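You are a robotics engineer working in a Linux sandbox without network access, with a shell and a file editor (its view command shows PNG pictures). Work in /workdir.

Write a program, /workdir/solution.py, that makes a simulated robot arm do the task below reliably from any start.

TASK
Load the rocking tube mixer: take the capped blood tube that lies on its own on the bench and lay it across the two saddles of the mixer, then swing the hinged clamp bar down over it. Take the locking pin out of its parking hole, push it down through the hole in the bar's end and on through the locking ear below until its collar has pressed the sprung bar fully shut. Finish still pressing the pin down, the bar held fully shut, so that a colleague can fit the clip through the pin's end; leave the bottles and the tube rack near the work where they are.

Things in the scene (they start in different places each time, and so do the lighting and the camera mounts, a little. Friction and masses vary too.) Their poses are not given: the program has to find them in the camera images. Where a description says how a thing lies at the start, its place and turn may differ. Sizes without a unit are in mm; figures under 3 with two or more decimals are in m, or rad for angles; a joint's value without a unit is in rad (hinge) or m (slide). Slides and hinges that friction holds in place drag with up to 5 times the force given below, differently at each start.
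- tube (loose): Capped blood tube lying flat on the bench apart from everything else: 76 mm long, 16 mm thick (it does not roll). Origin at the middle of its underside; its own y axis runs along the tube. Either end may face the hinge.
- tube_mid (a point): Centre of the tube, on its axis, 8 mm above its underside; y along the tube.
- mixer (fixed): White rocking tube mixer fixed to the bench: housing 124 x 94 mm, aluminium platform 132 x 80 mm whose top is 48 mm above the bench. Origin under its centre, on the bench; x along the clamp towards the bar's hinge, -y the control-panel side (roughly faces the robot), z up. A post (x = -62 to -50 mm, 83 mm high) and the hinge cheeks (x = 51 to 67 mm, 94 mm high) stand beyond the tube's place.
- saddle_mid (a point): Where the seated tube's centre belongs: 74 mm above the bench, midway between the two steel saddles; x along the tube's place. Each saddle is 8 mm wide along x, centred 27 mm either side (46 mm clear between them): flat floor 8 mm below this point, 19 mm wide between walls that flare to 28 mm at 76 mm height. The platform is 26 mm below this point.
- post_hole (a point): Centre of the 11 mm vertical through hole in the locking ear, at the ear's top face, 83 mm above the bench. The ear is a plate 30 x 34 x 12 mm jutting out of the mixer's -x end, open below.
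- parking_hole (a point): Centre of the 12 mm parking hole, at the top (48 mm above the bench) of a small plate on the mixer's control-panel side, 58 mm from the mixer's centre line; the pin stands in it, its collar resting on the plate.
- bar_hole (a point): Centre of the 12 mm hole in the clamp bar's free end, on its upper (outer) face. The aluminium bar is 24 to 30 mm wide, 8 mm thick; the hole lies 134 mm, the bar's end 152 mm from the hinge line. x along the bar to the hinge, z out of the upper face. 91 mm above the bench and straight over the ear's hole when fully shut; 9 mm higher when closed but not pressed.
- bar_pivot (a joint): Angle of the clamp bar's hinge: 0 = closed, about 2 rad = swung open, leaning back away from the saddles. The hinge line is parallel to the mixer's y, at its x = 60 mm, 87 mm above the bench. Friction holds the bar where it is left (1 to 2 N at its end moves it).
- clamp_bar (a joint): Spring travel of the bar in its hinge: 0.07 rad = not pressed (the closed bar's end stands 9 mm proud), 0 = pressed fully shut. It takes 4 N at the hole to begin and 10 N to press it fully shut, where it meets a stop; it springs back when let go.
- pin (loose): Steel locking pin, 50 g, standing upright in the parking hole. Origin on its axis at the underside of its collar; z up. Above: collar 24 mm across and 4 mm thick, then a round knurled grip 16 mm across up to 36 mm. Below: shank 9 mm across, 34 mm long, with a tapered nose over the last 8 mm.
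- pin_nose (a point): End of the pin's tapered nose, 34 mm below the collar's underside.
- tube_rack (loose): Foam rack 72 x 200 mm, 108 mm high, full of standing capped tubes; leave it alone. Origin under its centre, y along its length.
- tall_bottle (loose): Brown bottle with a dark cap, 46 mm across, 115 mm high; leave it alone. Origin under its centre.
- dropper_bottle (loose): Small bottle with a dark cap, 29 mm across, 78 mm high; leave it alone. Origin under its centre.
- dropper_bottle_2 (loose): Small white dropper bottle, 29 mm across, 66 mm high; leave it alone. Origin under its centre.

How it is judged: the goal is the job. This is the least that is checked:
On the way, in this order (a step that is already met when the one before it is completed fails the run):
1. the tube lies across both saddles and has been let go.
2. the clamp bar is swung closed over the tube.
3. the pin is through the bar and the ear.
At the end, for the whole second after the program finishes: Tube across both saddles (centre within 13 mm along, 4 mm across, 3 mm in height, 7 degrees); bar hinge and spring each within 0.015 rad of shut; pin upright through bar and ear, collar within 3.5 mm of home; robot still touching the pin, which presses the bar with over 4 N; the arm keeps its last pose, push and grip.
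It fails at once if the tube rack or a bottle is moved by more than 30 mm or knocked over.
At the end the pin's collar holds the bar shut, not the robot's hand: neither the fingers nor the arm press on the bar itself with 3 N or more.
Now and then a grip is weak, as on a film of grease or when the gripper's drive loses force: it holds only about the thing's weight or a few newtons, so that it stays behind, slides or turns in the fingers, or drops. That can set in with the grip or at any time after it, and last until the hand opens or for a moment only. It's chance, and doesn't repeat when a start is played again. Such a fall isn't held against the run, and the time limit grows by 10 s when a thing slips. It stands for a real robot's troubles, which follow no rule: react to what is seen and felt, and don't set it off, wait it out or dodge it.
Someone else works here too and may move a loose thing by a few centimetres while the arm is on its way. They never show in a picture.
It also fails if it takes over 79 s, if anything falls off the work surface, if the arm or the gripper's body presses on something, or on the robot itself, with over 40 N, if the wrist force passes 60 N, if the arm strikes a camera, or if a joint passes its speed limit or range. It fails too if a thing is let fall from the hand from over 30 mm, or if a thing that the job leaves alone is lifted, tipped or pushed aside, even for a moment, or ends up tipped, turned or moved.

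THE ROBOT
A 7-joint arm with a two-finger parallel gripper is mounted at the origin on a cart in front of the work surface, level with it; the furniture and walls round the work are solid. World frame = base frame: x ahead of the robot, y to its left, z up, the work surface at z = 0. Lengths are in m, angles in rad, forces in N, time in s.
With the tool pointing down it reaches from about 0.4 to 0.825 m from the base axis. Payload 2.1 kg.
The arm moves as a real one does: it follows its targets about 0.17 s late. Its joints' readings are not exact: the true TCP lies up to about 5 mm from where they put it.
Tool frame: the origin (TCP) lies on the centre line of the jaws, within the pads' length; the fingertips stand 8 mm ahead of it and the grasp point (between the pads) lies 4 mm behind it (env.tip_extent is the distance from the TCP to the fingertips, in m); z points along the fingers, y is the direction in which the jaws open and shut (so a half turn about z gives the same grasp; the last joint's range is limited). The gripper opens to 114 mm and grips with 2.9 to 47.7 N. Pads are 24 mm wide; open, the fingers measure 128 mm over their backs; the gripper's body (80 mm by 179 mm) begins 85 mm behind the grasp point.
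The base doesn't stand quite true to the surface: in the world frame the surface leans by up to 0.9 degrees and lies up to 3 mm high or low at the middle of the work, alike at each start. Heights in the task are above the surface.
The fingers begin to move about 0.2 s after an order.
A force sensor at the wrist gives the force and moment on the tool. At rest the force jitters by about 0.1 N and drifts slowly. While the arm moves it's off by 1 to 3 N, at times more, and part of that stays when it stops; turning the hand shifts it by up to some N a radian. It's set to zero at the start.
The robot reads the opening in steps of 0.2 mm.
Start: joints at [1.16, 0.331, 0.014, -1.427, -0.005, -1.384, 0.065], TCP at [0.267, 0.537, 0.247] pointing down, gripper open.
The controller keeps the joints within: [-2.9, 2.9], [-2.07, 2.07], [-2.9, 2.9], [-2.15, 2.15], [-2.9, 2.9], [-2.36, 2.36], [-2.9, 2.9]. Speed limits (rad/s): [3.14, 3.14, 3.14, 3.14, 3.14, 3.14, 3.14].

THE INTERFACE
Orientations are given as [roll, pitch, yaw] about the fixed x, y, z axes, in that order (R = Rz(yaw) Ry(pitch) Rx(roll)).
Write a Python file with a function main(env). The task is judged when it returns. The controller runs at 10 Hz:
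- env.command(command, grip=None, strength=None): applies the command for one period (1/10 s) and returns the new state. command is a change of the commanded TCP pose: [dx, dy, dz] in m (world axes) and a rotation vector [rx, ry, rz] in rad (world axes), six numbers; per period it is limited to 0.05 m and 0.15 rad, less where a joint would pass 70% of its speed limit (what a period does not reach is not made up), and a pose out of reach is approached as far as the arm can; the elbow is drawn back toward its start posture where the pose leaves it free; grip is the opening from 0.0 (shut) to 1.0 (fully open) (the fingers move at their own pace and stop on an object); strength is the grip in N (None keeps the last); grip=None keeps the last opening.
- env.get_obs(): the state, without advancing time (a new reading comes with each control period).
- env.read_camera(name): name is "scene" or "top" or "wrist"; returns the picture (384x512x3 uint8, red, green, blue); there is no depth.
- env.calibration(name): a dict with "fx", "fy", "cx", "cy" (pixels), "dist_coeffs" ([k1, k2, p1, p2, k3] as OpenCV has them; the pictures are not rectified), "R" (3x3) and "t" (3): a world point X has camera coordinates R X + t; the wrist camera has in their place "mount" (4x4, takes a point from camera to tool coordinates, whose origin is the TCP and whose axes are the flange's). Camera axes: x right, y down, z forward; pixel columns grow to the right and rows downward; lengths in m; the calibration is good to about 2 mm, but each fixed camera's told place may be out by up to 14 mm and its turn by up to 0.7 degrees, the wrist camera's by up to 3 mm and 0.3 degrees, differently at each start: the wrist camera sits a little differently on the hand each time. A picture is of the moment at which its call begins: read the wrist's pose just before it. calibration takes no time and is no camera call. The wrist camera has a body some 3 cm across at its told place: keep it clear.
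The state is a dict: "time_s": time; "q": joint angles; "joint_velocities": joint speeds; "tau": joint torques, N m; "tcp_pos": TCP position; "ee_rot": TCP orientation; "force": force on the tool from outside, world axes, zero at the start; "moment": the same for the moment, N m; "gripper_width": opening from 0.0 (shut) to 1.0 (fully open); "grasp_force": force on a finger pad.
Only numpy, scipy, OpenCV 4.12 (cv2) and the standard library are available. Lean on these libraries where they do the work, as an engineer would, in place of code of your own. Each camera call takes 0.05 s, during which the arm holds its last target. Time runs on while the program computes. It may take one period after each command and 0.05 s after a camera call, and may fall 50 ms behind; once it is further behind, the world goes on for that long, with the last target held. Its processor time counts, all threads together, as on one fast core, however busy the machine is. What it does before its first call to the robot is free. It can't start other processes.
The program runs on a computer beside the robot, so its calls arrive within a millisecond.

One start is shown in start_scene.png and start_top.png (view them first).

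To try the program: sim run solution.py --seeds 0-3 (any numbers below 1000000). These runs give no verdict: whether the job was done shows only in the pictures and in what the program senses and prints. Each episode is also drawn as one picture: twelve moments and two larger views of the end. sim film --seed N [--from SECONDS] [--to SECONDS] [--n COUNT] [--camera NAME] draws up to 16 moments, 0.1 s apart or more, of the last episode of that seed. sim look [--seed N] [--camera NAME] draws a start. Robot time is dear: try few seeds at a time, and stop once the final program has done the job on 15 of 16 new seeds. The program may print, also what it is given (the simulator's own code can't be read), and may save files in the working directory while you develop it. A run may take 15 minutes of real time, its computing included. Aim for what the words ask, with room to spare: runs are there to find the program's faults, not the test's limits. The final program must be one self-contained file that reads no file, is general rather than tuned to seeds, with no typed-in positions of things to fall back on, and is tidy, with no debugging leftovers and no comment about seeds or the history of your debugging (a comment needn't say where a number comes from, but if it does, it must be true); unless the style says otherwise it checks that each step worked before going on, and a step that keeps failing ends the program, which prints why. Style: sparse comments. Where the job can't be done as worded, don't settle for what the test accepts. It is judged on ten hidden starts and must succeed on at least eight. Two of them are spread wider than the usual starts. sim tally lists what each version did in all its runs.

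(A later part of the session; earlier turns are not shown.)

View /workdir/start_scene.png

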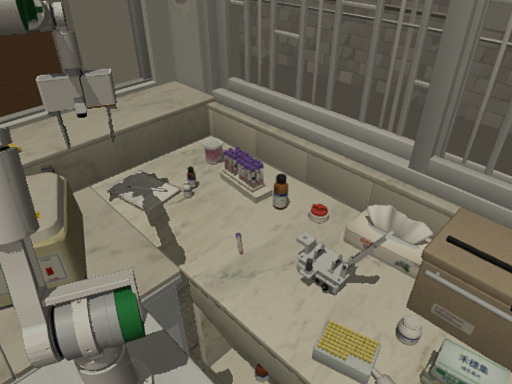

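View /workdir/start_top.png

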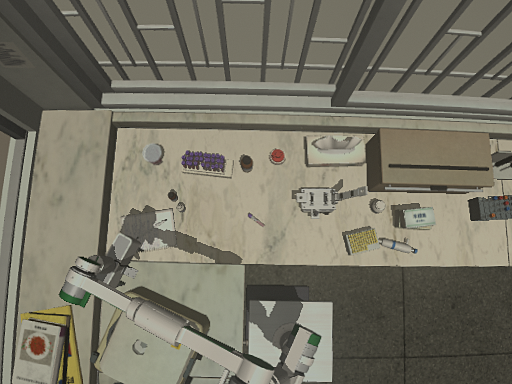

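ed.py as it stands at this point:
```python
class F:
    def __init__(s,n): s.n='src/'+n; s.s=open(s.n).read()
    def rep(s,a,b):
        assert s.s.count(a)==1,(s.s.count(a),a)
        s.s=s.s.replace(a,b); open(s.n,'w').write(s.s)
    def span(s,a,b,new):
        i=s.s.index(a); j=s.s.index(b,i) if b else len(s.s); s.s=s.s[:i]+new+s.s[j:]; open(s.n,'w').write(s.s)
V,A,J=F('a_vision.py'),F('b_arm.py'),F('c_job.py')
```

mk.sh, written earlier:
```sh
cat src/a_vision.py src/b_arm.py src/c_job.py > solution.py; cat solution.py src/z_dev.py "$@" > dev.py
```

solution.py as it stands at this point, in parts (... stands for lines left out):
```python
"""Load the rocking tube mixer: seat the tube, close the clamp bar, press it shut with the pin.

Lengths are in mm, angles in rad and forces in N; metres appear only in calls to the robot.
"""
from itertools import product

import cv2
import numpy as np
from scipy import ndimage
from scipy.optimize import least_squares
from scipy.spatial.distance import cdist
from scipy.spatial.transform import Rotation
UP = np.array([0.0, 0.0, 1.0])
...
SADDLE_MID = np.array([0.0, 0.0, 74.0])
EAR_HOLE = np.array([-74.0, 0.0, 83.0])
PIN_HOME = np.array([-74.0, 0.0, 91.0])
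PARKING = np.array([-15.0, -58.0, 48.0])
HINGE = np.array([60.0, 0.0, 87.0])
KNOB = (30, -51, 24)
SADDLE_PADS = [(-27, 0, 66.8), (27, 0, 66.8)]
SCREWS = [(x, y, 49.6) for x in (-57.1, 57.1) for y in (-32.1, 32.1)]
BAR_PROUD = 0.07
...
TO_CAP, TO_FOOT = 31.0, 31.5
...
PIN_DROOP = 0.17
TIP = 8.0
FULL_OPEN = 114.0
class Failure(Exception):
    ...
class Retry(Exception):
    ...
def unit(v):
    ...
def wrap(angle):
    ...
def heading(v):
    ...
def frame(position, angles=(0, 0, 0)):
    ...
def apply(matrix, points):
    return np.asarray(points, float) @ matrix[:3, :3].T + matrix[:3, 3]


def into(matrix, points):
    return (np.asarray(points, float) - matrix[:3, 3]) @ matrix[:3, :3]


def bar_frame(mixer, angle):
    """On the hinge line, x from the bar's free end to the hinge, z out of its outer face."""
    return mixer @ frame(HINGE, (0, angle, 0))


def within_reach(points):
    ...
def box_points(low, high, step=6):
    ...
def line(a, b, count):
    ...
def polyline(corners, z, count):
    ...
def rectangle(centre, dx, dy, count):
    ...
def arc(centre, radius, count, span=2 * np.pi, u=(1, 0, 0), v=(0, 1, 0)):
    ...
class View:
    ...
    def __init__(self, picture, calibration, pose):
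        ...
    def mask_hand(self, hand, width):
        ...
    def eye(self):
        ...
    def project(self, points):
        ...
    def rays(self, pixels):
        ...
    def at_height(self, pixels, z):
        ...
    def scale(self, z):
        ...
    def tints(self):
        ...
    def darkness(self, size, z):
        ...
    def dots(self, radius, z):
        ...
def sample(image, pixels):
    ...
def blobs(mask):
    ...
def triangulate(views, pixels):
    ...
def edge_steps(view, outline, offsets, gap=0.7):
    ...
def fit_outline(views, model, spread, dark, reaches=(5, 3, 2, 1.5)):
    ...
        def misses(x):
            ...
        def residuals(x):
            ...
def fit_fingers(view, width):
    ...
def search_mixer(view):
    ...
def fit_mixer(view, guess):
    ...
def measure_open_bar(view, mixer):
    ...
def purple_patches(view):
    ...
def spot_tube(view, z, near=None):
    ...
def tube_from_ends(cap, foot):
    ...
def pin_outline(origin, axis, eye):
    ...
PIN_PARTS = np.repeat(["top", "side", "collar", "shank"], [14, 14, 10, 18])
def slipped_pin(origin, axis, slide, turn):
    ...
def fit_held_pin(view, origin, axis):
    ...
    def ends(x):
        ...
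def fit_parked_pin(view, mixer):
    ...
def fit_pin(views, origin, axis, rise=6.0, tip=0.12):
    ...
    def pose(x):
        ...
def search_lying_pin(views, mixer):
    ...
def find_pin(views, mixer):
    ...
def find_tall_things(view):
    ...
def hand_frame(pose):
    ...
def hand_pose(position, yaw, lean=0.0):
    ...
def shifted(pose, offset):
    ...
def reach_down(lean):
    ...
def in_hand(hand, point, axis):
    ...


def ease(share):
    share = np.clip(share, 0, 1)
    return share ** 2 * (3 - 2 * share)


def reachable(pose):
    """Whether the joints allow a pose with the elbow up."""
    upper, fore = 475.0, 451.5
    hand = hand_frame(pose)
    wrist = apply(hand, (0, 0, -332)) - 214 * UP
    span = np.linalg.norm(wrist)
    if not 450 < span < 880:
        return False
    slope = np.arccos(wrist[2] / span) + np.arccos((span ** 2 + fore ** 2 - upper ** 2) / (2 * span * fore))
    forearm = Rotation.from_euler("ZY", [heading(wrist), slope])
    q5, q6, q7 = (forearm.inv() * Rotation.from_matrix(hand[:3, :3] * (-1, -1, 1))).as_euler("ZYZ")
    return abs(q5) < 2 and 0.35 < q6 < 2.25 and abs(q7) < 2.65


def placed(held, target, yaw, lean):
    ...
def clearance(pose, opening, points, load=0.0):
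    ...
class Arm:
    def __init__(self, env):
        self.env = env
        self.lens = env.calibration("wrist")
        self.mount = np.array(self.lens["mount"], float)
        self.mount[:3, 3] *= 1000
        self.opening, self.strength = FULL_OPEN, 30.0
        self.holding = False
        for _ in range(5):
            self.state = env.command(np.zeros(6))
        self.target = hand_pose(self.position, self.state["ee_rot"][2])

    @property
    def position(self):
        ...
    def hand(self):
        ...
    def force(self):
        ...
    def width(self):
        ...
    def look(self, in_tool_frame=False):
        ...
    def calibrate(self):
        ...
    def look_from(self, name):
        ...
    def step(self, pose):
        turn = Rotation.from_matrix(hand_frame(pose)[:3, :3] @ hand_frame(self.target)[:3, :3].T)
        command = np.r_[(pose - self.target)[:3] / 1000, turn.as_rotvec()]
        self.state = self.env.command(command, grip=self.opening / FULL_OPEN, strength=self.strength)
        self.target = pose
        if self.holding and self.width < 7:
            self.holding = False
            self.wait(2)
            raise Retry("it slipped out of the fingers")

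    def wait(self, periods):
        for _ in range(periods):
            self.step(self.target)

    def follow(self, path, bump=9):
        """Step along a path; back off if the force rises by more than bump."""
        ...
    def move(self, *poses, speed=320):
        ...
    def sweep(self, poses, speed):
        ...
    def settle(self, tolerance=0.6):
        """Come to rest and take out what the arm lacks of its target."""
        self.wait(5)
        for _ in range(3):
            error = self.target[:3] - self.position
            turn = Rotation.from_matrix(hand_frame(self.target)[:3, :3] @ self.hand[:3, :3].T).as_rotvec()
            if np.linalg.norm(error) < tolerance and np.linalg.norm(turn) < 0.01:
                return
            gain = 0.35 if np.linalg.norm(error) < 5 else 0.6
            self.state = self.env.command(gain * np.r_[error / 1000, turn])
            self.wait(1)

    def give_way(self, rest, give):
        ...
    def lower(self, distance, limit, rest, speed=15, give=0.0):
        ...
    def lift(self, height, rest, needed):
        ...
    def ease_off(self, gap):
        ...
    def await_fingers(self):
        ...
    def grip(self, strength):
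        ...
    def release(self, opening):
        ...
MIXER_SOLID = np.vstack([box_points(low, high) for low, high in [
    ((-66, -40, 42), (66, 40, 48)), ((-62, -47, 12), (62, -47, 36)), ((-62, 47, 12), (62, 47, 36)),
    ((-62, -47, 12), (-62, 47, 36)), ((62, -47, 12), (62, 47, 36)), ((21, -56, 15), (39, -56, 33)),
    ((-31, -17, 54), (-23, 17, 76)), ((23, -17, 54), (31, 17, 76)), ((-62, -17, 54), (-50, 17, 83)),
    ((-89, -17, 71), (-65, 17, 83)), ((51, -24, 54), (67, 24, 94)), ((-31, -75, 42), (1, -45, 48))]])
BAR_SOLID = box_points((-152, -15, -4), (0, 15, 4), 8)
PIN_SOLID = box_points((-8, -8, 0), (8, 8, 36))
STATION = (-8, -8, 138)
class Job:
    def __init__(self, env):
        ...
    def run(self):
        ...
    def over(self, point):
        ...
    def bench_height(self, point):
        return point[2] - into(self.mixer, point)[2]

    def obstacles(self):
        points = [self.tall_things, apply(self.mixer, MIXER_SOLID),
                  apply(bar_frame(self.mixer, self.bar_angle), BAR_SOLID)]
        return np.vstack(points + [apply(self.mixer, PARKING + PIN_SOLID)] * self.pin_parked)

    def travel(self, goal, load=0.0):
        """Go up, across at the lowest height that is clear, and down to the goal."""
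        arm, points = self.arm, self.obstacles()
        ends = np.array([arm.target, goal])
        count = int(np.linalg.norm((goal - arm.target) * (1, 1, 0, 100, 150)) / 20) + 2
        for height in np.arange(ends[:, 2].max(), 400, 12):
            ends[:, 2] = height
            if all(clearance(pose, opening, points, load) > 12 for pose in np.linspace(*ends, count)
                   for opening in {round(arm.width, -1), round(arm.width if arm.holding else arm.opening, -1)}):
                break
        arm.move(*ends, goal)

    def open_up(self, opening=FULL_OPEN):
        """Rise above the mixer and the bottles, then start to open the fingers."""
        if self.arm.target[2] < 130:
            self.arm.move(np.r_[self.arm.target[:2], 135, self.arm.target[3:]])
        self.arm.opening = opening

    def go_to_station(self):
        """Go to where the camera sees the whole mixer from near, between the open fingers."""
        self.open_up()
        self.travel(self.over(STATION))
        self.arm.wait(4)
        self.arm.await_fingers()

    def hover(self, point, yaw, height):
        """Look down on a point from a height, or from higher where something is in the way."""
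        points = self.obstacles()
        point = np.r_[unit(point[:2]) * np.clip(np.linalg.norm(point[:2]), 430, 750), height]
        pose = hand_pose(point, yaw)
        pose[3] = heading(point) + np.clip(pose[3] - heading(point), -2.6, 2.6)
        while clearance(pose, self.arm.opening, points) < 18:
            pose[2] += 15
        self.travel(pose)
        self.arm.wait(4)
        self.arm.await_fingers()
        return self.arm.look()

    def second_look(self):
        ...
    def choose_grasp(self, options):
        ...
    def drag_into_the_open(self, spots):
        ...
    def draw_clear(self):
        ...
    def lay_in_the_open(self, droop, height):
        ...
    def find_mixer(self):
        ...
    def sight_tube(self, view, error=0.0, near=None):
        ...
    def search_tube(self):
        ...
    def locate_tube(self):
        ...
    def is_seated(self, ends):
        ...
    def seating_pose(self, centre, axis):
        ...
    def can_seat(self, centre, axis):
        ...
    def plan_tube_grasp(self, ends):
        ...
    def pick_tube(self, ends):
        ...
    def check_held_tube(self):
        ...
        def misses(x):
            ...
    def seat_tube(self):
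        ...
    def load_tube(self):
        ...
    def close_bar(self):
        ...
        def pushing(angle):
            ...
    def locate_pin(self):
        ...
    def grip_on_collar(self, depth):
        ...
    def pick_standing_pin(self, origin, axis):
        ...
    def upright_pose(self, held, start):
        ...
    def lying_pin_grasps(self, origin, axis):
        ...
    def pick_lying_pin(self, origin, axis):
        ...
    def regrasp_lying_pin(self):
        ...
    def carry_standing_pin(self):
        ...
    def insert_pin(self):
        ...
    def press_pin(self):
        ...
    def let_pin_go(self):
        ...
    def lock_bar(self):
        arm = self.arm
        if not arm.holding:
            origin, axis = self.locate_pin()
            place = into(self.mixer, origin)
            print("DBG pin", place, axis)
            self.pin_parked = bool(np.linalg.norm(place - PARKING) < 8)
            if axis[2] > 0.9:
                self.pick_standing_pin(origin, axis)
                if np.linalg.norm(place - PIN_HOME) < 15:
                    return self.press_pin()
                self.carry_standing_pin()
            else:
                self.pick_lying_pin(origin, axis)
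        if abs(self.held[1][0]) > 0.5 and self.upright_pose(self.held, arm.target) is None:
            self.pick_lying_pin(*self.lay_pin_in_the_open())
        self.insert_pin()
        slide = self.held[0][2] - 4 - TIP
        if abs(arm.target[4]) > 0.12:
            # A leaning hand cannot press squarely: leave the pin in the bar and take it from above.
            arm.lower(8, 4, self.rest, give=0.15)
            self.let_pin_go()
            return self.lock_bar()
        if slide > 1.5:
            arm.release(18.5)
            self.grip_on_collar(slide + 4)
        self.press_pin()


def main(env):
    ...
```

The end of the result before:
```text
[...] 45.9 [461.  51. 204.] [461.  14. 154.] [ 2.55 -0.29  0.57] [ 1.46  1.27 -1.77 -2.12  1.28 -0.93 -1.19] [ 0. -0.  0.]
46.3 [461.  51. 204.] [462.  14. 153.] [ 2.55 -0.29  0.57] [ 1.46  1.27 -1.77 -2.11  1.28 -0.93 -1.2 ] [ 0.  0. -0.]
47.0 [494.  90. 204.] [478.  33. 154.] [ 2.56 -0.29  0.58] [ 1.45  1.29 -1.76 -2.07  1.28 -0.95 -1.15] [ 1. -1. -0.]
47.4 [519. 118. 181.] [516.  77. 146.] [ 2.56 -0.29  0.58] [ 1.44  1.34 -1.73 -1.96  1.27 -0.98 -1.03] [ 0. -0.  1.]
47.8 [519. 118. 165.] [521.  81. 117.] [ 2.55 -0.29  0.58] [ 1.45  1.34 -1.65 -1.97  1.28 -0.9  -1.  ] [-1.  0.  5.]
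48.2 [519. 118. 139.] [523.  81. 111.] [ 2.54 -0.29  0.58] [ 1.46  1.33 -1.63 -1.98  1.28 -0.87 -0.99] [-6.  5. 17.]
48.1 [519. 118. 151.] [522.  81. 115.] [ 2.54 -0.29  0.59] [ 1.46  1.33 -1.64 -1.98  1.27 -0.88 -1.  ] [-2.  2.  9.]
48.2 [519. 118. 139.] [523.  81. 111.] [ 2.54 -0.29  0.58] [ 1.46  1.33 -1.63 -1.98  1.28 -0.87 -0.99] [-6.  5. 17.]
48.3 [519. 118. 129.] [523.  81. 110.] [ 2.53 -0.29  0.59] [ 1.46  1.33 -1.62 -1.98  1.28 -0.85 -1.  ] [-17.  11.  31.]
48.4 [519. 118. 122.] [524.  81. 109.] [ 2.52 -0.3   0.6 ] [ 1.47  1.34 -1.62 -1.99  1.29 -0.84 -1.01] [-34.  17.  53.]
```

```bash
cd /workdir; python3 - <<'E'
from ed import *
J.rep("self.pick_lying_pin(*self.lay_pin_in_the_open())","self.regrasp_lying_pin()")
J.span("    def travel","    def open_up",'''    def travel(self, goal, load=0.0):
        """Go up, across at the lowest height that is clear and within reach, and down to the goal."""
        arm, points = self.arm, self.obstacles()
        openings = {round(arm.width), round(arm.width if arm.holding else arm.opening)}
        direct = np.array([arm.target, goal])
        upright = direct[[0, 0, 1, 1]]
        upright[1:3, 4] = 0
        lowest = direct[:, 2].max()
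        for route in (direct, upright):
            for height in np.arange(lowest, max(lowest + 1, 330), 12):
                route[:, 2] = height
                poses = waypoints(route)
                if all(clearance(pose, opening, points, load) > 12 for pose in poses for opening in openings) \\
                        and all(map(reachable, poses[1:-1])):
                    return arm.move(*route, goal)
        raise Retry("there is no clear way for the hand")

''')
A.rep('''def reachable''','''def waypoints(route):
    """Poses along a route, close enough together to check it."""
    counts = np.linalg.norm(np.diff(route, axis=0) * (1, 1, 1, 100, 150), axis=1) // 20 + 2
    return np.vstack([np.linspace(a, b, int(count)) for a, b, count in zip(route, route[1:], counts)])


def reachable''')
A.rep("450 < span","460 < span")
A.rep('''        self.target = pose
        if self.holding''','''        self.target = pose
        self.recent.append(pose[:3])
        due = 0.7 * self.recent[0] + 0.3 * self.recent[1]
        if np.linalg.norm(self.position - due) > 25 or np.linalg.norm(self.force) > 33:
            self.stop_here()
            raise Retry("the arm could not follow its path")
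        if self.holding''')
A.rep('''    def wait(self''','''    def stop_here(self):
        """Give up any push, level the jaws and take the pose reached as the target."""
        while np.linalg.norm(self.force) > 12 and self.state["time_s"] < TIME_LIMIT:
            self.state = self.env.command(np.r_[0.004 * unit(self.force), 0, 0, 0])
        for _ in range(8):
            _, lean, yaw = self.state["ee_rot"]
            self.target = hand_pose(self.position, yaw, lean)
            self.state = self.env.command(np.r_[0, 0, 0, 0.25 * turn_between(self.hand, hand_frame(self.target))])
        self.recent.extend([self.position] * 3)

    def wait(self''')
A.rep('''        while np.linalg.norm(self.force) > 12 and self.state["time_s"] < TIME_LIMIT:
''','''        for _ in range(10):
            if np.linalg.norm(self.force) < 12:
                break
''')
A.rep('''        turn = Rotation.from_matrix(hand_frame(pose)[:3, :3] @ hand_frame(self.target)[:3, :3].T)
        command = np.r_[(pose - self.target)[:3] / 1000, turn.as_rotvec()]''','''        command = np.r_[(pose - self.target)[:3] / 1000, turn_between(hand_frame(self.target), hand_frame(pose))]''')
A.rep("turn = Rotation.from_matrix(hand_frame(self.target)[:3, :3] @ self.hand[:3, :3].T).as_rotvec()","turn = turn_between(self.hand, hand_frame(self.target))")
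A.rep('''self.state["ee_rot"][2])
''','''self.state["ee_rot"][2])
        self.recent = deque([self.position] * 3, maxlen=3)
''')
V.rep("def bar_frame",'''def turn_between(start, end):
    return Rotation.from_matrix(end[:3, :3] @ start[:3, :3].T).as_rotvec()


def bar_frame''')
V.rep("from itertools","from collections import deque\nfrom itertools")
J.rep('''        self.arm.wait(4)
        self.arm.await_fingers()
        return''','''        self.arm.settle(3)
        self.arm.await_fingers()
        return''')
J.rep("+ 62 * UP","+ 60 * UP")
E
sh mk.sh; python3 - <<'E'
import pickle,glob,numpy as np
for f in glob.glob('d/r_*'):
    L=pickle.load(open(f,'rb'))['log'];c=np.array([o['cmd'] for o in L])+L[4]['tcp_pos'];p=np.array([o['tcp_pos'] for o in L])
    print(f[4:8],round(np.linalg.norm(p[2:]-.7*c[:-2]-.3*c[1:-1],axis=1).max()*1e3),end='; ')
E
sed -n '/^# -* the arm/,/^# -* the job/p' solution.py
```

```bash
cd /workdir; sleep 3; wc src/*; sed -n '1,330p' src/c_job.py
```

```bash
cd /workdir; sleep 3; sed -n '331,$p' src/c_job.py
```

```text
49fe 16; 6016 9; ff1d 16; 25f0 14; 3dd5 8; f469 12; 0704 10; 5cd9 20; 8641 12; d411 12; 2597 15; a982 19; b3a0 91; 05e2 10; 5056 16; 2972 13; de9c 14; 4d04 9; c36a 10; 5f2e 11; b56f 10; 1cf2 14; 5c27 14; 59d1 9; 78ce 13; e725 7; # ---------------------------------------------------------------- the arm
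# A hand pose is [x, y, z, yaw, lean]. Yaw is the heading of the camera's side of the hand, and
# a positive lean tips the hand's body towards that side.

def hand_frame(pose):
    return frame(pose[:3], (np.pi, pose[4], pose[3]))


def hand_pose(position, yaw, lean=0.0):
    """A pose whose yaw is unwrapped about the middle of the last joint's range."""
    return np.r_[position, heading(position) + wrap(yaw - heading(position)), lean]


def shifted(pose, offset):
    return pose + np.r_[offset, 0, 0]


def reach_down(lean):
    """How far below the TCP the fingers' lowest corner is."""
    return TIP * np.cos(lean) + 12 * abs(np.sin(lean))


def in_hand(hand, point, axis):
    """A thing's point and axis in the tool frame, once the closing jaws have centred it."""
    return into(hand, point) * (1, 0, 1), unit(axis @ hand[:3, :3] * (1, 0, 1))


def ease(share):
    share = np.clip(share, 0, 1)
    return share ** 2 * (3 - 2 * share)


def waypoints(route):
    """Poses along a route, close enough together to check it."""
    counts = np.linalg.norm(np.diff(route, axis=0) * (1, 1, 1, 100, 150), axis=1) // 20 + 2
    return np.vstack([np.linspace(a, b, int(count)) for a, b, count in zip(route, route[1:], counts)])


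def reachable(pose):
    """Whether the joints allow a pose with the elbow up."""
    upper, fore = 475.0, 451.5
    hand = hand_frame(pose)
    wrist = apply(hand, (0, 0, -332)) - 214 * UP
    span = np.linalg.norm(wrist)
    if not 460 < span < 880:
        return False
    slope = np.arccos(wrist[2] / span) + np.arccos((span ** 2 + fore ** 2 - upper ** 2) / (2 * span * fore))
    forearm = Rotation.from_euler("ZY", [heading(wrist), slope])
    q5, q6, q7 = (forearm.inv() * Rotation.from_matrix(hand[:3, :3] * (-1, -1, 1))).as_euler("ZYZ")
    return abs(q5) < 2 and 0.35 < q6 < 2.25 and abs(q7) < 2.65


def placed(held, target, yaw, lean):
    """The hand pose that brings a point held in the hand to a target."""
    return hand_pose(target - apply(hand_frame((0, 0, 0, yaw, lean)), held), yaw, lean)


def clearance(pose, opening, points, load=0.0):
    """The least distance to the points from the hand, its camera and a load of the given radius."""
    boxes = np.array([[(0, side * (opening / 2 + 4), -38), (12, 4, 46)] for side in (1, -1)]
                     + [[(0, 0, -130), (40, 90, 46)], [(0, 0, -270), (50, 50, 100)],
                        [(65, 12, -171), (27, 20, 20)]])
    local = into(hand_frame(pose), points)
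    gaps = [np.linalg.norm(np.maximum(np.abs(local - centre) - half, 0), axis=1).min() for centre, half in boxes]
    return min(*gaps, np.linalg.norm(local, axis=1).min() - load if load else np.inf)


class Arm:
    def __init__(self, env):
        self.env = env
        self.lens = env.calibration("wrist")
        self.mount = np.array(self.lens["mount"], float)
        self.mount[:3, 3] *= 1000
        self.opening, self.strength = FULL_OPEN, 30.0
        self.holding = False
        for _ in range(5):
            self.state = env.command(np.zeros(6))
        self.target = hand_pose(self.position, self.state["ee_rot"][2])
        self.recent = deque([self.position] * 3, maxlen=3)

    @property
    def position(self):
        return 1000 * np.array(self.state["tcp_pos"])

    @property
    def hand(self):
        return frame(self.position, self.state["ee_rot"])

    @property
    def force(self):
        return np.array(self.state["force"])

    @property
    def width(self):
        return self.state["gripper_width"] * FULL_OPEN

    def look(self, in_tool_frame=False):
        self.state = self.env.get_obs()
        hand = np.eye(4) if in_tool_frame else self.hand
        view = View(self.env.read_camera("wrist"), self.lens, hand @ self.mount)
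        view.mask_hand(hand, self.width)
        return view

    def calibrate(self):
        """Correct the camera's mount by where it sees the open fingers; say whether that worked."""
        error = fit_fingers(self.look(in_tool_frame=True), self.width)
        if error is not None:
            self.mount = np.linalg.inv(error) @ self.mount
        return error is not None

    def look_from(self, name):
        c = self.env.calibration(name)
        to_camera = np.eye(4)
        to_camera[:3] = np.c_[c["R"], 1000 * np.asarray(c["t"])]
        return View(self.env.read_camera(name), c, np.linalg.inv(to_camera))

    def step(self, pose):
        command = np.r_[(pose - self.target)[:3] / 1000, turn_between(hand_frame(self.target), hand_frame(pose))]
        self.state = self.env.command(command, grip=self.opening / FULL_OPEN, strength=self.strength)
        self.target = pose
        self.recent.append(pose[:3])
        due = 0.7 * self.recent[0] + 0.3 * self.recent[1]
        if np.linalg.norm(self.position - due) > 25 or np.linalg.norm(self.force) > 33:
            self.stop_here()
            raise Retry("the arm could not follow its path")
        if self.holding and self.width < 7:
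            self.holding = False
            self.wait(2)
            raise Retry("it slipped out of the fingers")

    def stop_here(self):
        """Give up any push, level the jaws and take the pose reached as the target."""
        for _ in range(10):
            if np.linalg.norm(self.force) < 12:
                break
            self.state = self.env.command(np.r_[0.004 * unit(self.force), 0, 0, 0])
        for _ in range(8):
            _, lean, yaw = self.state["ee_rot"]
            self.target = hand_pose(self.position, yaw, lean)
            self.state = self.env.command(np.r_[0, 0, 0, 0.25 * turn_between(self.hand, hand_frame(self.target))])
        self.recent.extend([self.position] * 3)

    def wait(self, periods):
        for _ in range(periods):
            self.step(self.target)

    def follow(self, path, bump=9):
        """Step along a path; back off if the force rises by more than bump."""
        forces = []
        for i, pose in enumerate(path):
            self.step(pose)
            forces.append(np.linalg.norm(self.force))
            if i > 3 and forces[-1] > min(forces[-10:]) + bump:
                for earlier in path[max(i - 6, 0):i][::-1]:
                    self.step(earlier)
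                raise Retry("the hand met something on its way")

    def move(self, *poses, speed=320):
        """Move in straight legs, each starting and ending gently and overlapping the last a little."""
        legs = np.diff([self.target, *poses], axis=0)
        lengths, turns = np.linalg.norm(legs[:, :3], axis=1), np.linalg.norm(legs[:, 3:], axis=1)
        times = np.max([lengths / speed, np.sqrt(lengths / 170), turns / 0.9, np.sqrt(turns / 2)], 0) + 1e-3
        ends = np.cumsum(times - np.r_[0, np.minimum(0.25, 0.4 * np.minimum(times[1:], times[:-1]))])
        ticks = 0.1 * np.arange(1, np.ceil(10 * ends[-1]) + 1)
        self.follow(self.target + ease(1 + (ticks[:, None] - ends) / times) @ legs)

    def sweep(self, poses, speed):
        """Move along a curve without stopping on the way."""
        path = np.array([self.target, *poses])
        along = np.r_[0, np.cumsum(np.linalg.norm(np.diff(path[:, :3], axis=0), axis=1))]
        ticks = along[-1] * ease(np.linspace(0, 1, int(10 * along[-1] / speed) + 3)[1:])
        self.follow(np.column_stack([np.interp(ticks, along, column) for column in path.T]), bump=22)

    def settle(self, tolerance=0.6):
        """Come to rest and take out what the arm lacks of its target."""
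        self.wait(5)
        for _ in range(3):
            error = self.target[:3] - self.position
            turn = turn_between(self.hand, hand_frame(self.target))
            if np.linalg.norm(error) < tolerance and np.linalg.norm(turn) < 0.01:
                return
            gain = 0.35 if np.linalg.norm(error) < 5 else 0.6
            self.state = self.env.command(gain * np.r_[error / 1000, turn])
            self.wait(1)

    def give_way(self, rest, give):
        """A small step to the side that the hand is being pushed to."""
        sideways = (self.force - rest) * (1, 1, 0)
        return give * np.clip(sideways - np.clip(sideways, -1.5, 1.5), -4, 4)

    def lower(self, distance, limit, rest, speed=15, give=0.0):
        """Go down until the upward force has risen from its rest value by limit; say whether it did."""
        count = max(1, int(np.ceil(10 * distance / speed)))
        for i in range(count + 2):
            self.step(shifted(self.target, self.give_way(rest, give) - UP * distance / count * (i < count)))
            if self.force[2] - rest[2] > limit:
                return True
        return False

    def lift(self, height, rest, needed):
        """Gently raise what has been gripped; set it back and grip anew if the grip falls below needed."""
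        for _ in range(3):
            start = self.target
            for rise in np.diff(height * np.linspace(0, 1, int(height / 4) + 1) ** 1.4):
                self.step(shifted(self.target, self.give_way(rest, 0.15) + rise * UP))
                if self.state["grasp_force"] < needed:
                    break
            else:
                return
            print(f"the grip fell to {self.state['grasp_force']:.0f} N: gripping anew")
            self.lower(self.target[2] - start[2] + 5, 3, rest, 25)
            self.ease_off(1.5)
            self.release(19)
            self.grip(self.strength)
        self.release(26)
        raise Retry("the grip keeps going weak")

    def ease_off(self, gap):
        """Drop the push that lowering has built up."""
        self.step(shifted(self.target, (self.position[2] - self.target[2] + gap) * UP))

    def await_fingers(self):
        for _ in range(12):
            if abs(self.width - self.opening) < 1.5:
                break
            self.wait(1)

    def grip(self, strength):
        opening, self.opening, self.strength = self.opening, 0.0, strength
        self.wait(3)
        for _ in range(8):
            before = self.width
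            self.wait(1)
            if abs(self.width - before) < 0.3:
                break
        if not 11 < self.width < 19 or self.state["grasp_force"] < 4:
            reason = f"poor grip, {self.width:.0f} mm wide at {self.state['grasp_force']:.0f} N"
            self.release(max(opening, 26))
            raise Retry(reason)
        self.holding = True

    def release(self, opening):
        self.holding, self.opening = False, opening
        self.await_fingers()


# ---------------------------------------------------------------- the job
```

```text
  463  2765 20808 src/a_vision.py
  246  1205 10498 src/b_arm.py
  612  3235 29280 src/c_job.py
   22    72  1090 src/z_dev.py
 1343  7277 61676 total


# ---------------------------------------------------------------- the job

MIXER_SOLID = np.vstack([box_points(low, high) for low, high in [
    ((-66, -40, 42), (66, 40, 48)), ((-62, -47, 12), (62, -47, 36)), ((-62, 47, 12), (62, 47, 36)),
    ((-62, -47, 12), (-62, 47, 36)), ((62, -47, 12), (62, 47, 36)), ((21, -56, 15), (39, -56, 33)),
    ((-31, -17, 54), (-23, 17, 76)), ((23, -17, 54), (31, 17, 76)), ((-62, -17, 54), (-50, 17, 83)),
    ((-89, -17, 71), (-65, 17, 83)), ((51, -24, 54), (67, 24, 94)), ((-31, -75, 42), (1, -45, 48))]])
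BAR_SOLID = box_points((-152, -15, -4), (0, 15, 4), 8)
PIN_SOLID = box_points((-8, -8, 0), (8, 8, 36))
STATION = (-8, -8, 138)


class Job:
    def __init__(self, env):
        self.arm = Arm(env)
        self.mixer = self.bar_angle = self.top_error = self.tall_things = None
        self.tube = None  # where its ends were last seen
        self.held = None  # a point and the axis of the held thing, in the tool frame
        self.rest = None  # the force reading before the hand touched anything
        self.pin_parked = True

    def run(self):
        for step, tries in [(self.find_mixer, 3), (self.load_tube, 6), (self.close_bar, 3), (self.lock_bar, 7)]:
            name = step.__name__.replace("_", " ")
            for attempt in range(tries):
                try:
                    step()
                    print(f"{name}: done")
                    break
                except Retry as reason:
                    print(f"{name}: {reason}")
            else:
                raise Failure(f"'{name}' failed {tries} times")

    # ------------------------------------------------------------ getting about

    def over(self, point):
        """The hand at a point of the mixer, its camera on the side of the ear."""
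        return hand_pose(apply(self.mixer, point), heading(-self.mixer[:3, 0]))

    def bench_height(self, point):
        return point[2] - into(self.mixer, point)[2]

    def obstacles(self):
        points = [self.tall_things, apply(self.mixer, MIXER_SOLID),
                  apply(bar_frame(self.mixer, self.bar_angle), BAR_SOLID)]
        return np.vstack(points + [apply(self.mixer, PARKING + PIN_SOLID)] * self.pin_parked)

    def travel(self, goal, load=0.0):
        """Go up, across at the lowest height that is clear and within reach, and down to the goal."""
        arm, points = self.arm, self.obstacles()
        openings = {round(arm.width), round(arm.width if arm.holding else arm.opening)}
        direct = np.array([arm.target, goal])
        upright = direct[[0, 0, 1, 1]]
        upright[1:3, 4] = 0
        lowest = direct[:, 2].max()
        for route in (direct, upright):
            for height in np.arange(lowest, max(lowest + 1, 330), 12):
                route[:, 2] = height
                poses = waypoints(route)
                if all(clearance(pose, opening, points, load) > 12 for pose in poses for opening in openings) \
                        and all(map(reachable, poses[1:-1])):
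                    return arm.move(*route, goal)
        raise Retry("there is no clear way for the hand")

    def open_up(self, opening=FULL_OPEN):
        """Rise above the mixer and the bottles, then start to open the fingers."""
        if self.arm.target[2] < 130:
            self.arm.move(np.r_[self.arm.target[:2], 135, self.arm.target[3:]])
        self.arm.opening = opening

    def go_to_station(self):
        """Go to where the camera sees the whole mixer from near, between the open fingers."""
        self.open_up()
        self.travel(self.over(STATION))
        self.arm.wait(4)
        self.arm.await_fingers()

    def hover(self, point, yaw, height):
        """Look down on a point from a height, or from higher where something is in the way."""
        points = self.obstacles()
        point = np.r_[unit(point[:2]) * np.clip(np.linalg.norm(point[:2]), 430, 750), height]
        pose = hand_pose(point, yaw)
        pose[3] = heading(point) + np.clip(pose[3] - heading(point), -2.6, 2.6)
        while clearance(pose, self.arm.opening, points) < 18:
            pose[2] += 15
        self.travel(pose)
        self.arm.settle(3)
        self.arm.await_fingers()
        return self.arm.look()

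    def second_look(self):
        """A view from a little to one side, for depth."""
        arm, points = self.arm, self.obstacles()
        poses = [shifted(arm.target, side * arm.hand[:3, 1] + 10 * UP) for side in (-55, 55)]
        self.travel(max(poses, key=lambda pose: reachable(pose) * clearance(pose, arm.opening, points)))
        arm.wait(5)
        return arm.look()

    def choose_grasp(self, options):
        """From triples of a cost, a hand pose and an opening, the best pose and opening with room, or None."""
        points = self.obstacles()
        points = points[np.linalg.norm(points[:, :2] - options[0][1][:2], axis=1) < 280]
        best, choice = -np.inf, None
        for cost, pose, opening in sorted(options, key=lambda option: option[0] - option[2]):
            if opening - 20 - cost <= best:
                break
            gap = clearance(pose, opening, points)
            merit = min(gap, opening - 20) - cost
            if gap > 1 and merit > best and reachable(pose) and reachable(shifted(pose, 100 * UP)) \
                    and all(clearance(shifted(pose, z * UP), opening, points) > 1 for z in range(15, 130, 15)):
                best, choice = merit, (pose.copy(), opening)
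        return choice

    def drag_into_the_open(self, spots):
        """Press the shut fingertips on one of the spots of a thing wedged in by the mixer, and pull."""
        arm = self.arm
        local = into(self.mixer, spots.mean(0)) * (1, 1, 0)
        outward = local - np.clip(local, (-30, 0, 0), (30, 0, 0))
        pull = 45 * self.mixer[:3, :3] @ unit(unit(outward) - (0.6, 0, 0))
        options = [(abs(lean) + 0.2 * abs(turn) + 0.3 * rank,
                    hand_pose(spot + (8 + reach_down(lean)) * UP, arm.target[3] + turn, lean), 0.0)
                   for (rank, spot), turn, lean in product(enumerate(spots), np.arange(-6, 7) * np.pi / 6,
                                                           (0, 0.45, -0.45, 0.9, -0.9))]
        choice = self.choose_grasp([option for option in options if reachable(shifted(option[1], pull))])
        if choice is None:
            raise Retry("there is no room to reach it")
        pose, arm.opening = choice
        arm.await_fingers()
        self.travel(shifted(pose, 10 * UP))
        arm.settle(1.5)
        arm.lower(18, 2, arm.force, 10)
        arm.sweep([shifted(arm.target, pull)], speed=40)
        raise Retry("there was no room to grasp it, so it was dragged out")

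    def draw_clear(self):
        """Move what has just been picked up out from under any part of the mixer."""
        arm, points = self.arm, self.obstacles()
        body = apply(arm.hand, self.held[0] + np.outer(np.arange(-36, 37, 6), self.held[1]))
        solid = apply(self.mixer, MIXER_SOLID)
        overhead = solid[solid[:, 2] > body[:, 2].max() + 15]
        if not len(overhead):
            return
        for shift in sorted(box_points((-42, -42, 0), (42, 42, 0)), key=np.linalg.norm):
            if cdist((body + shift)[:, :2], overhead[:, :2]).min() > 11:
                if not shift.any():
                    return
                if clearance(shifted(arm.target, shift), arm.width, points) > 3:
                    arm.move(shifted(arm.target, shift), speed=60)
                    return

    def lay_in_the_open(self, droop, height):
        """Put the held thing on the bench where there is room for a better grasp."""
        arm, points = self.arm, self.obstacles()
        point, axis = self.held
        side = np.sign(axis[0])
        lean = side * droop - np.arctan(axis[2] / axis[0])
        trials = []
        for spot in apply(self.mixer, box_points((-230, -130, height), (-150, 70, height), 40)):
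            for towards in np.radians([-90, 60, 90, 120]):
                pose = placed(point, spot, towards + np.pi * (side < 0), lean)
                leaning = np.r_[pose[:4], side * 0.7]
                if reachable(pose) and reachable(leaning):
                    room = min(clearance(pose, 36, points), clearance(leaning, 36, points), 35)
                    cost = 3 * abs(pose[3] - arm.target[3]) + 0.04 * np.linalg.norm(spot - arm.position)
                    if room > 10:
                        trials.append((room - cost - 0.15 * abs(spot[0] - self.mixer[0, 3] + 20), pose))
        if not trials:
            raise Failure("there is no free place on the bench to lay it down")
        self.travel(shifted(max(trials, key=lambda trial: trial[0])[1], 18 * UP), load=60)
        arm.wait(3)
        arm.lower(28, 3.5, arm.force)
        arm.ease_off(1.5)
        arm.release(36)

    # ------------------------------------------------------------ the mixer

    def find_mixer(self):
        arm = self.arm
        top, start = arm.look_from("top"), arm.target
        for rough in search_mixer(top):
            self.mixer = rough
            arm.move(self.over((-25, 0, 275)))
            arm.wait(3)
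            calibrated = arm.calibrate()
            view = arm.look()
            fits = (fit_mixer(view, guess) for guess in search_mixer(view))
            self.mixer = next((fit for fit in fits if fit is not None), None)
            if self.mixer is None:
                continue
            self.bar_angle = measure_open_bar(view, self.mixer)
            arm.move(self.over((-25, 0, 265)), self.over(STATION))
            arm.settle(1.5)
            calibrated = arm.calibrate() or calibrated
            self.mixer = fit_mixer(arm.look(), self.mixer)
            if self.mixer is not None and calibrated:
                self.top_error = (self.mixer - rough)[:3, 3] * (1, 1, 0)
                tall = find_tall_things(top) + self.top_error
                x, y, _ = into(self.mixer, tall).T
                self.tall_things = tall[(x < -85) | (x > 150) | (y < -100) | (y > 45)]
                self.tube = self.sight_tube(top, self.top_error)
                return
            arm.move(shifted(arm.target, 150 * UP))
        arm.move(start)
        raise Retry("the mixer or the fingers were not recognised")

    # ------------------------------------------------------------ the tube

    def sight_tube(self, view, error=0.0, near=None):
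        """The ends of the tube from one picture, its height taken from its apparent length."""
        for z in (8, 60):
            pixels = spot_tube(view, z, near)
            if pixels is not None:
                ends = view.at_height(pixels, z)
                ends = view.at_height(pixels, self.bench_height(ends.mean(0)) + 8)
                ratio = (TO_CAP + TO_FOOT) / np.linalg.norm(ends[0] - ends[1])
                raised = view.scale(0) > 0.5 and ratio < 0.93
                return (view.eye + ratio * (ends - view.eye) if raised else ends) + error
        return None

    def search_tube(self):
        self.open_up()
        for place in [(-60, 0, 0), (-250, -40, 0), (110, -40, 0)]:
            ends = self.sight_tube(self.hover(apply(self.mixer, place), self.over(STATION)[3], 290))
            if ends is None:
                ends = self.sight_tube(self.arm.look_from("top"), self.top_error)
            if ends is not None:
                return ends
        raise Retry("the tube is nowhere to be seen")

    def locate_tube(self):
        """The ends of the tube, measured from above it."""
        ends, self.tube = self.tube, None
        if ends is None:
            ends = self.search_tube()
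        centre, axis = tube_from_ends(*ends)
        yaw = min((hand_pose(centre, heading(side * axis))[3] for side in (1, -1)),
                  key=lambda yaw: abs(yaw - heading(centre) - 1))
        near_mixer = np.all(np.abs(into(self.mixer, centre)[:2]) < (135, 120))
        self.open_up(60.0)
        view = self.hover(centre - 25 * np.array([np.cos(yaw), np.sin(yaw), 0]), yaw, 135)
        ends = self.sight_tube(view, near=centre)
        if ends is None:
            raise Retry("the tube is not where it was seen")
        height = into(self.mixer, ends.mean(0))[2]
        if near_mixer or height > 12 or np.linalg.norm(ends[0] - ends[1]) < 57:
            views = [view, self.second_look()]
            pixels = [spot_tube(view, height, centre) for view in views]
            if all(p is not None for p in pixels):
                solid = triangulate(views, pixels)
                length = np.linalg.norm(solid[0] - solid[1])
                if into(self.mixer, solid)[:, 2].max() > 16 and abs(length - TO_CAP - TO_FOOT) < 15:
                    return solid
        return ends

    def is_seated(self, ends):
        x, y, z = into(self.mixer, ends).T
        return abs(x.mean()) < 8 and np.abs(y).max() < 3.2 and np.abs(z - SADDLE_MID[2]).max() < 5 \
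            and abs(np.ptp(x) - TO_CAP - TO_FOOT) < 4

    def seating_pose(self, centre, axis):
        """The hand pose that lays a tube, held as given, in the saddles, leaning away from the bar."""
        lean = -np.arctan(axis[2] / axis[0])
        yaw = self.over(STATION)[3] + np.pi * (lean < -0.12)
        return placed(centre, apply(self.mixer, SADDLE_MID), yaw, lean)

    def can_seat(self, centre, axis):
        """Whether a tube held like this leaves the fingers room between the saddles."""
        return abs(centre @ axis) < 9.5 and abs(axis[2]) < 0.6 and reachable(self.seating_pose(centre, axis))

    def plan_tube_grasp(self, ends):
        centre, axis = tube_from_ends(*ends)
        options = []
        for along, lean, offset in product((axis, -axis), (0, 0.3, -0.3, 0.55, -0.55, 0.8, -0.8),
                                           (0, -7, 7, -14, 14, -24, 24)):
            pose = hand_pose(centre + offset * along, heading(along), lean - np.arcsin(along[2]))
            pose[2] += reach_down(lean) - 5.5
            cost = 10 * abs(lean) + (lean < 0) + 0.4 * abs(offset) + 0.8 * abs(pose[3] - self.arm.target[3])
            cost += 0 if self.can_seat(*in_hand(hand_frame(pose), centre, axis)) else 16
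            options += [(cost, pose, opening) for opening in (36, 26, 21)]
            # Jaws that close askew turn the tube into line.
            options += [(cost + 14, pose + (0, 0, 0, twist, 0), 36) for twist in (-0.45, 0.45)]
        return self.choose_grasp(options)

    def pick_tube(self, ends):
        arm = self.arm
        for _ in range(4):
            choice = self.plan_tube_grasp(ends)
            if choice is None:
                self.drag_into_the_open(np.array([ends.mean(0), *ends]))
            grasp, arm.opening = choice
            self.travel(shifted(grasp, 32 * UP))
            arm.await_fingers()
            arm.settle(1.5)
            view = arm.look()
            pixels = spot_tube(view, ends[:, 2].mean(), ends.mean(0))
            if pixels is None:
                raise Retry("the tube went out of sight")
            before, ends = ends, view.at_height(pixels, ends[:, 2:])
            if np.linalg.norm(ends - before, axis=1).max() < 6:
                break
        else:
            raise Retry("the tube keeps moving")
        self.tube = ends
        grasp[:3] += (ends - before).mean(0)
        grasp[3] += wrap(heading(ends[0] - ends[1]) - heading(before[0] - before[1]))
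        centre, axis = tube_from_ends(*ends)
        on_bench = into(self.mixer, centre)[2] < 13
        rest = arm.force
        arm.move(shifted(grasp, 8 * UP), speed=110)
        if arm.lower(17 if on_bench else 9, 3, rest, 12):
            arm.ease_off(3)
            if arm.position[2] > centre[2] + reach_down(grasp[4]):
                raise Retry("the fingers came down on something")
            if on_bench:
                centre[2] = arm.position[2] - reach_down(grasp[4]) + 8
        self.held = in_hand(arm.hand, centre, axis)
        arm.grip(30)
        arm.lift(12, rest, needed=6)
        self.draw_clear()

    def check_held_tube(self):
        """Allow for a tube that has slid along the fingers or turned in them."""
        arm = self.arm
        view = arm.look()
        centre, axis = self.held
        pixels = spot_tube(view, apply(arm.hand, centre)[2], arm.position)
        if pixels is None:
```

```text
            return
        lengths = np.array([[TO_CAP], [-TO_FOOT]])

        def misses(x):
            turned = apply(frame((0, 0, 0), (0, x[1], 0)), axis)
            seen = view.project(apply(arm.hand, centre + (lengths + x[0]) * turned))
            return np.r_[(seen - pixels)[:, 1], 10 * x[1]]

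        slide, turn = least_squares(misses, [0.0, 0.0]).x
        print("DBG tube in hand", slide, turn, arm.width, arm.state["grasp_force"])
        self.held = centre + slide * axis, axis

    def seat_tube(self):
        arm = self.arm
        self.tube = None
        self.travel(shifted(self.seating_pose(*self.held), 30 * UP), load=38)
        arm.settle()
        self.check_held_tube()
        seat, rest = self.seating_pose(*self.held), arm.force
        arm.move(shifted(seat, 16 * UP), speed=80)
        if arm.lower(20, 3.5, rest, 18, give=0.15) and arm.position[2] > seat[2] + 4:
            # A light grip lets a tube that has turned level itself on the saddles.
            arm.strength = 6.0
            arm.lower(arm.target[2] - seat[2] + 3, 10, rest, 18, give=0.15)
        arm.ease_off(0.5)
        arm.release(32)

    def load_tube(self):
        if not self.arm.holding:
            ends = self.locate_tube()
            if not self.is_seated(ends):
                self.pick_tube(ends)
        if self.arm.holding and not self.can_seat(*self.held):
            self.tube = None
            self.lay_in_the_open(0, 8)
            self.tube = apply(self.arm.hand, self.held[0] + np.outer((TO_CAP, -TO_FOOT), self.held[1]))
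            raise Retry("the tube was laid down for a better grasp")
        if self.arm.holding:
            self.seat_tube()
        self.go_to_station()
        view, seat = self.arm.look(), apply(self.mixer, SADDLE_MID)
        pixels = spot_tube(view, seat[2], seat)
        print("DBG seated", pixels is not None and into(self.mixer, view.at_height(pixels, seat[2])))
        if pixels is None or not self.is_seated(view.at_height(pixels, seat[2])):
            self.tube = self.sight_tube(view)
            raise Retry("the tube does not lie in both saddles")

    # ------------------------------------------------------------ the bar

    def close_bar(self):
        """Push the bar round with the edge of the shut fingertips, until its stop is felt."""
        arm = self.arm

        def pushing(angle):
            return apply(bar_frame(np.eye(4), angle), (-115, 0, 4)) + (12, 0, TIP)

        arm.opening, arm.strength = 0.0, 30.0
        behind = pushing(self.bar_angle + 0.12)
        if self.bar_angle > 1.55:
            # Catch only the tip of the open bar: tall things may stand right behind it.
            behind = apply(bar_frame(np.eye(4), self.bar_angle), (-152, 0, 4)) + (21, 0, TIP - 9)
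        self.travel(self.over(behind + 14 * UP))
        arm.await_fingers()
        arm.wait(2)
        rest = arm.force
        if arm.lower(14, 4, rest, 25):
            arm.ease_off(3)
        angles = np.linspace(min(self.bar_angle, 1.7), -0.02, 24)
        arm.sweep([self.over(pushing(angle)) for angle in angles], speed=90)
        arm.wait(1)
        stopped = arm.lower(10, 15, rest, 12)
        gap = into(self.mixer, arm.position)[2] - pushing(0)[2]
        print("DBG bar", self.bar_angle, stopped, gap)
        arm.move(shifted(arm.target, 32 * UP))
        if gap < -5:
            self.open_up()
            self.bar_angle = measure_open_bar(self.hover(arm.target[:3], arm.target[3], 275), self.mixer)
            raise Retry("the fingers missed the bar")
        self.bar_angle = BAR_PROUD + max(gap, 0) / 115
        if gap > 4 or not stopped:
            raise Retry("the bar did not reach its stop")

    # ------------------------------------------------------------ the pin

    def locate_pin(self):
        arm = self.arm
        if self.pin_parked:
            self.go_to_station()
            pin = fit_parked_pin(arm.look(), self.mixer)
            if pin is not None:
                return pin
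        for place in [(-25, -65, 0), (-110, -20, 0), (50, -90, 0), (-20, 110, 0), (-60, -170, 0)]:
            self.open_up()
            view = self.hover(apply(self.mixer, place), self.over(STATION)[3], 165)
            pin = find_pin([view, self.second_look()], self.mixer)
            if pin is not None:
                return pin
        raise Retry("the pin is nowhere to be seen")

    def grip_on_collar(self, depth):
        """Grip the pin with the fingertips on its collar, so that pushing it needs no friction."""
        arm = self.arm
        start = arm.position[2]
        touched = arm.lower(depth + 6, 3, self.rest)
        arm.ease_off(1.5)
        print("DBG collar", touched, start - arm.position[2] - depth)
        if not touched or start - arm.position[2] < depth - 5:
            arm.release(28)
            raise Retry("the fingertips did not find the pin's collar")
        arm.grip(40)

    def pick_standing_pin(self, origin, axis):
        arm = self.arm
        middle = origin + 20 * axis
        grasp = hand_pose(middle + (TIP - 16) * UP, self.over(STATION)[3])
        arm.opening = 28.0
        self.travel(shifted(grasp, 50 * UP))
        arm.await_fingers()
        arm.wait(2)
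        self.rest = arm.force
        arm.move(shifted(grasp, 7 * UP), speed=80)
        arm.opening = 18.5
        arm.settle()
        self.held = np.array([into(arm.hand, middle)[0], 0, 4 + TIP]), -UP
        self.grip_on_collar(7)

    def upright_pose(self, held, start):
        """The hand pose nearest to start that has the pin, held as given, at home; None if there is none."""
        origin, axis = held
        lean = np.arctan2(-axis[0], -axis[2])
        points, high = self.obstacles(), np.r_[start[:2], 190, start[3:]]
        for turn in sorted(np.arange(-10, 11) * 0.3, key=abs) if abs(lean) < 1.25 else []:
            pose = placed(origin, apply(self.mixer, PIN_HOME), start[3] + turn, lean)
            if all(map(reachable, [pose, *np.linspace(high, shifted(pose, 70 * UP), 15)])) \
                    and clearance(shifted(pose, 12 * UP), 16, points) > 2:
                return pose
        return None

    def lying_pin_grasps(self, origin, axis):
        """Costs and hand poses for a fallen pin. Only a hand that leans to the grip's end can right it."""
        options = []
        for side in (1, -1):
            for lean in (0.7, 0.5, 0.2, 0, -0.3, -0.55, -0.8):
                point = origin + 22 * axis + (reach_down(lean) - 7.5) * UP
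                pose = hand_pose(point, heading(side * axis), side * lean)
                rights = self.upright_pose(in_hand(hand_frame(pose), origin, axis), pose) is not None
                cost = 4 * (0.7 - lean) if rights else 12 + 4 * abs(lean)
                cost += 0.5 * abs(pose[3] - self.arm.target[3])
                options += [(cost, pose, opening) for opening in (36, 26, 21)]
                options += [(cost + 14, pose + (0, 0, 0, twist, 0), 36) for twist in (-0.45, 0.45)]
        return options

    def pick_lying_pin(self, origin, axis):
        arm = self.arm
        on_bench = into(self.mixer, origin + 20 * axis)[2] < 16 and abs(axis[2] + PIN_DROOP) < 0.15
        if on_bench:
            middle = origin + 20 * axis
            axis = frame(middle, (0, PIN_DROOP, heading(axis)))[:3, 0]
            origin = np.r_[middle[:2], self.bench_height(middle) + 10] - 20 * axis
        choice = self.choose_grasp(self.lying_pin_grasps(origin, axis))
        if choice is None:
            self.drag_into_the_open(origin + np.outer((18, 30, -15), axis))
        grasp, arm.opening = choice
        self.travel(shifted(grasp, 28 * UP))
        arm.await_fingers()
        arm.settle(1.0)
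        *closer, share = fit_pin([arm.look()], origin, axis, 0.3, 0.005)
        print("DBG lying", into(self.mixer, origin), axis, grasp, closer[0] - origin, share)
        if share > 0.7:
            grasp[:3] += closer[0] - origin + 22 * (closer[1] - axis)
            grasp[3] += wrap(heading(closer[1]) - heading(axis))
            origin, axis = closer
        self.rest = arm.force
        arm.move(shifted(grasp, 8 * UP), speed=60)
        if arm.lower(14 if on_bench else 8, 3.5, self.rest):
            arm.ease_off(3)
            early = arm.position[2] - grasp[2] + 2
            if early > 7:
                raise Retry("the fingers came down on something")
            origin = origin + on_bench * early * UP
        self.held = in_hand(arm.hand, origin, axis)
        arm.grip(45)
        arm.lift(12, self.rest, needed=15)
        self.draw_clear()

    def regrasp_lying_pin(self):
        self.lay_in_the_open(PIN_DROOP, 13)
        view = self.hover(self.arm.target[:3], self.arm.target[3], 100)
        pin = find_pin([view, self.second_look()], self.mixer)
        if pin is None:
            raise Retry("the pin is not where it was laid")
        self.pick_lying_pin(*pin)

    def carry_standing_pin(self):
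        """Draw the pin out, bring it over the bar's hole and allow for any slip on the way."""
        arm = self.arm
        before = fit_held_pin(arm.look(in_tool_frame=True), *self.held)
        arm.lift(28, self.rest, needed=15)
        self.pin_parked = False
        above = placed(self.held[0], apply(self.mixer, PIN_HOME) + 60 * UP, arm.target[3], 0)
        arm.move(np.r_[arm.target[:2], above[2:]], above, speed=180)
        arm.wait(1)
        after = fit_held_pin(arm.look(in_tool_frame=True), *self.held)
        print("DBG held", before, after, arm.state["grasp_force"])
        if before is not None and after is not None and np.any(np.abs(after - before) > (1.5, 0.03)):
            self.held = slipped_pin(*self.held, *(after - before))

    def insert_pin(self):
        """Lower the pin through the bar and the ear, feeling round for the holes if its nose is stopped."""
        arm = self.arm
        home = self.upright_pose(self.held, arm.target)
        if home is None:
            raise Failure("the pin cannot be brought upright over the bar")
        if np.linalg.norm(home[:2] - arm.target[:2]) > 20 or arm.target[2] < home[2]:
            arm.move(np.r_[arm.target[:2], 190, arm.target[3:]], np.r_[home[:2], 190, home[3:]])
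        arm.move(shifted(home, 50 * UP), speed=80)
        arm.settle()
        self.rest = arm.force
        turns = home[3] + np.radians([0, 180, 60, 120, 240, 300])
        for radius, turn in [(0, 0)] + [(radius, turn) for radius in (3.5, 7) for turn in turns]:
            start = shifted(home, (radius * np.cos(turn), radius * np.sin(turn), 50))
            arm.move(np.r_[arm.target[:2], start[2:]], start)
            stopped = arm.lower(37, 10, self.rest, 22, give=0.15)
            print("DBG insert", stopped, arm.position[2] - home[2], arm.force - self.rest)
            if not stopped or arm.position[2] - home[2] < 16:
                return
        raise Failure("the pin does not find its way through the bar and the ear")

    def press_pin(self):
        """Press the pin home and check by height and force that the bar is on its stop."""
        arm = self.arm
        home = apply(self.mixer, PIN_HOME)[2] + 4 + TIP
        for _ in range(3):
            arm.lower(max(arm.target[2] - home + 9, 2), 15, self.rest, 13, give=0.1)
            arm.wait(6)
            push, gap = (arm.force - self.rest)[2], arm.position[2] - home
            if push > 15:
                break
        print(f"pressing with {push:.0f} N, {gap:+.1f} mm from the expected height")
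        if push < 15 or abs(gap) > 2.8:
            arm.move(shifted(arm.target, 14 * UP), speed=30)
            self.let_pin_go()
            raise Retry("the pin is not firmly home")

    def let_pin_go(self):
        self.arm.release(34)
        self.arm.move(shifted(self.arm.target, 45 * UP))

    def lock_bar(self):
        arm = self.arm
        if not arm.holding:
            origin, axis = self.locate_pin()
            place = into(self.mixer, origin)
            print("DBG pin", place, axis)
            self.pin_parked = bool(np.linalg.norm(place - PARKING) < 8)
            if axis[2] > 0.9:
                self.pick_standing_pin(origin, axis)
                if np.linalg.norm(place - PIN_HOME) < 15:
                    return self.press_pin()
                self.carry_standing_pin()
            else:
                self.pick_lying_pin(origin, axis)
        if abs(self.held[1][0]) > 0.5 and self.upright_pose(self.held, arm.target) is None:
            self.regrasp_lying_pin()
        self.insert_pin()
        slide = self.held[0][2] - 4 - TIP
        if abs(arm.target[4]) > 0.12:
            # A leaning hand cannot press squarely: leave the pin in the bar and take it from above.
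            arm.lower(8, 4, self.rest, give=0.15)
            self.let_pin_go()
            return self.lock_bar()
        if slide > 1.5:
            arm.release(18.5)
            self.grip_on_collar(slide + 4)
        self.press_pin()


def main(env):
    try:
        Job(env).run()
    except Failure as reason:
        print(f"Stopped: {reason}")
```

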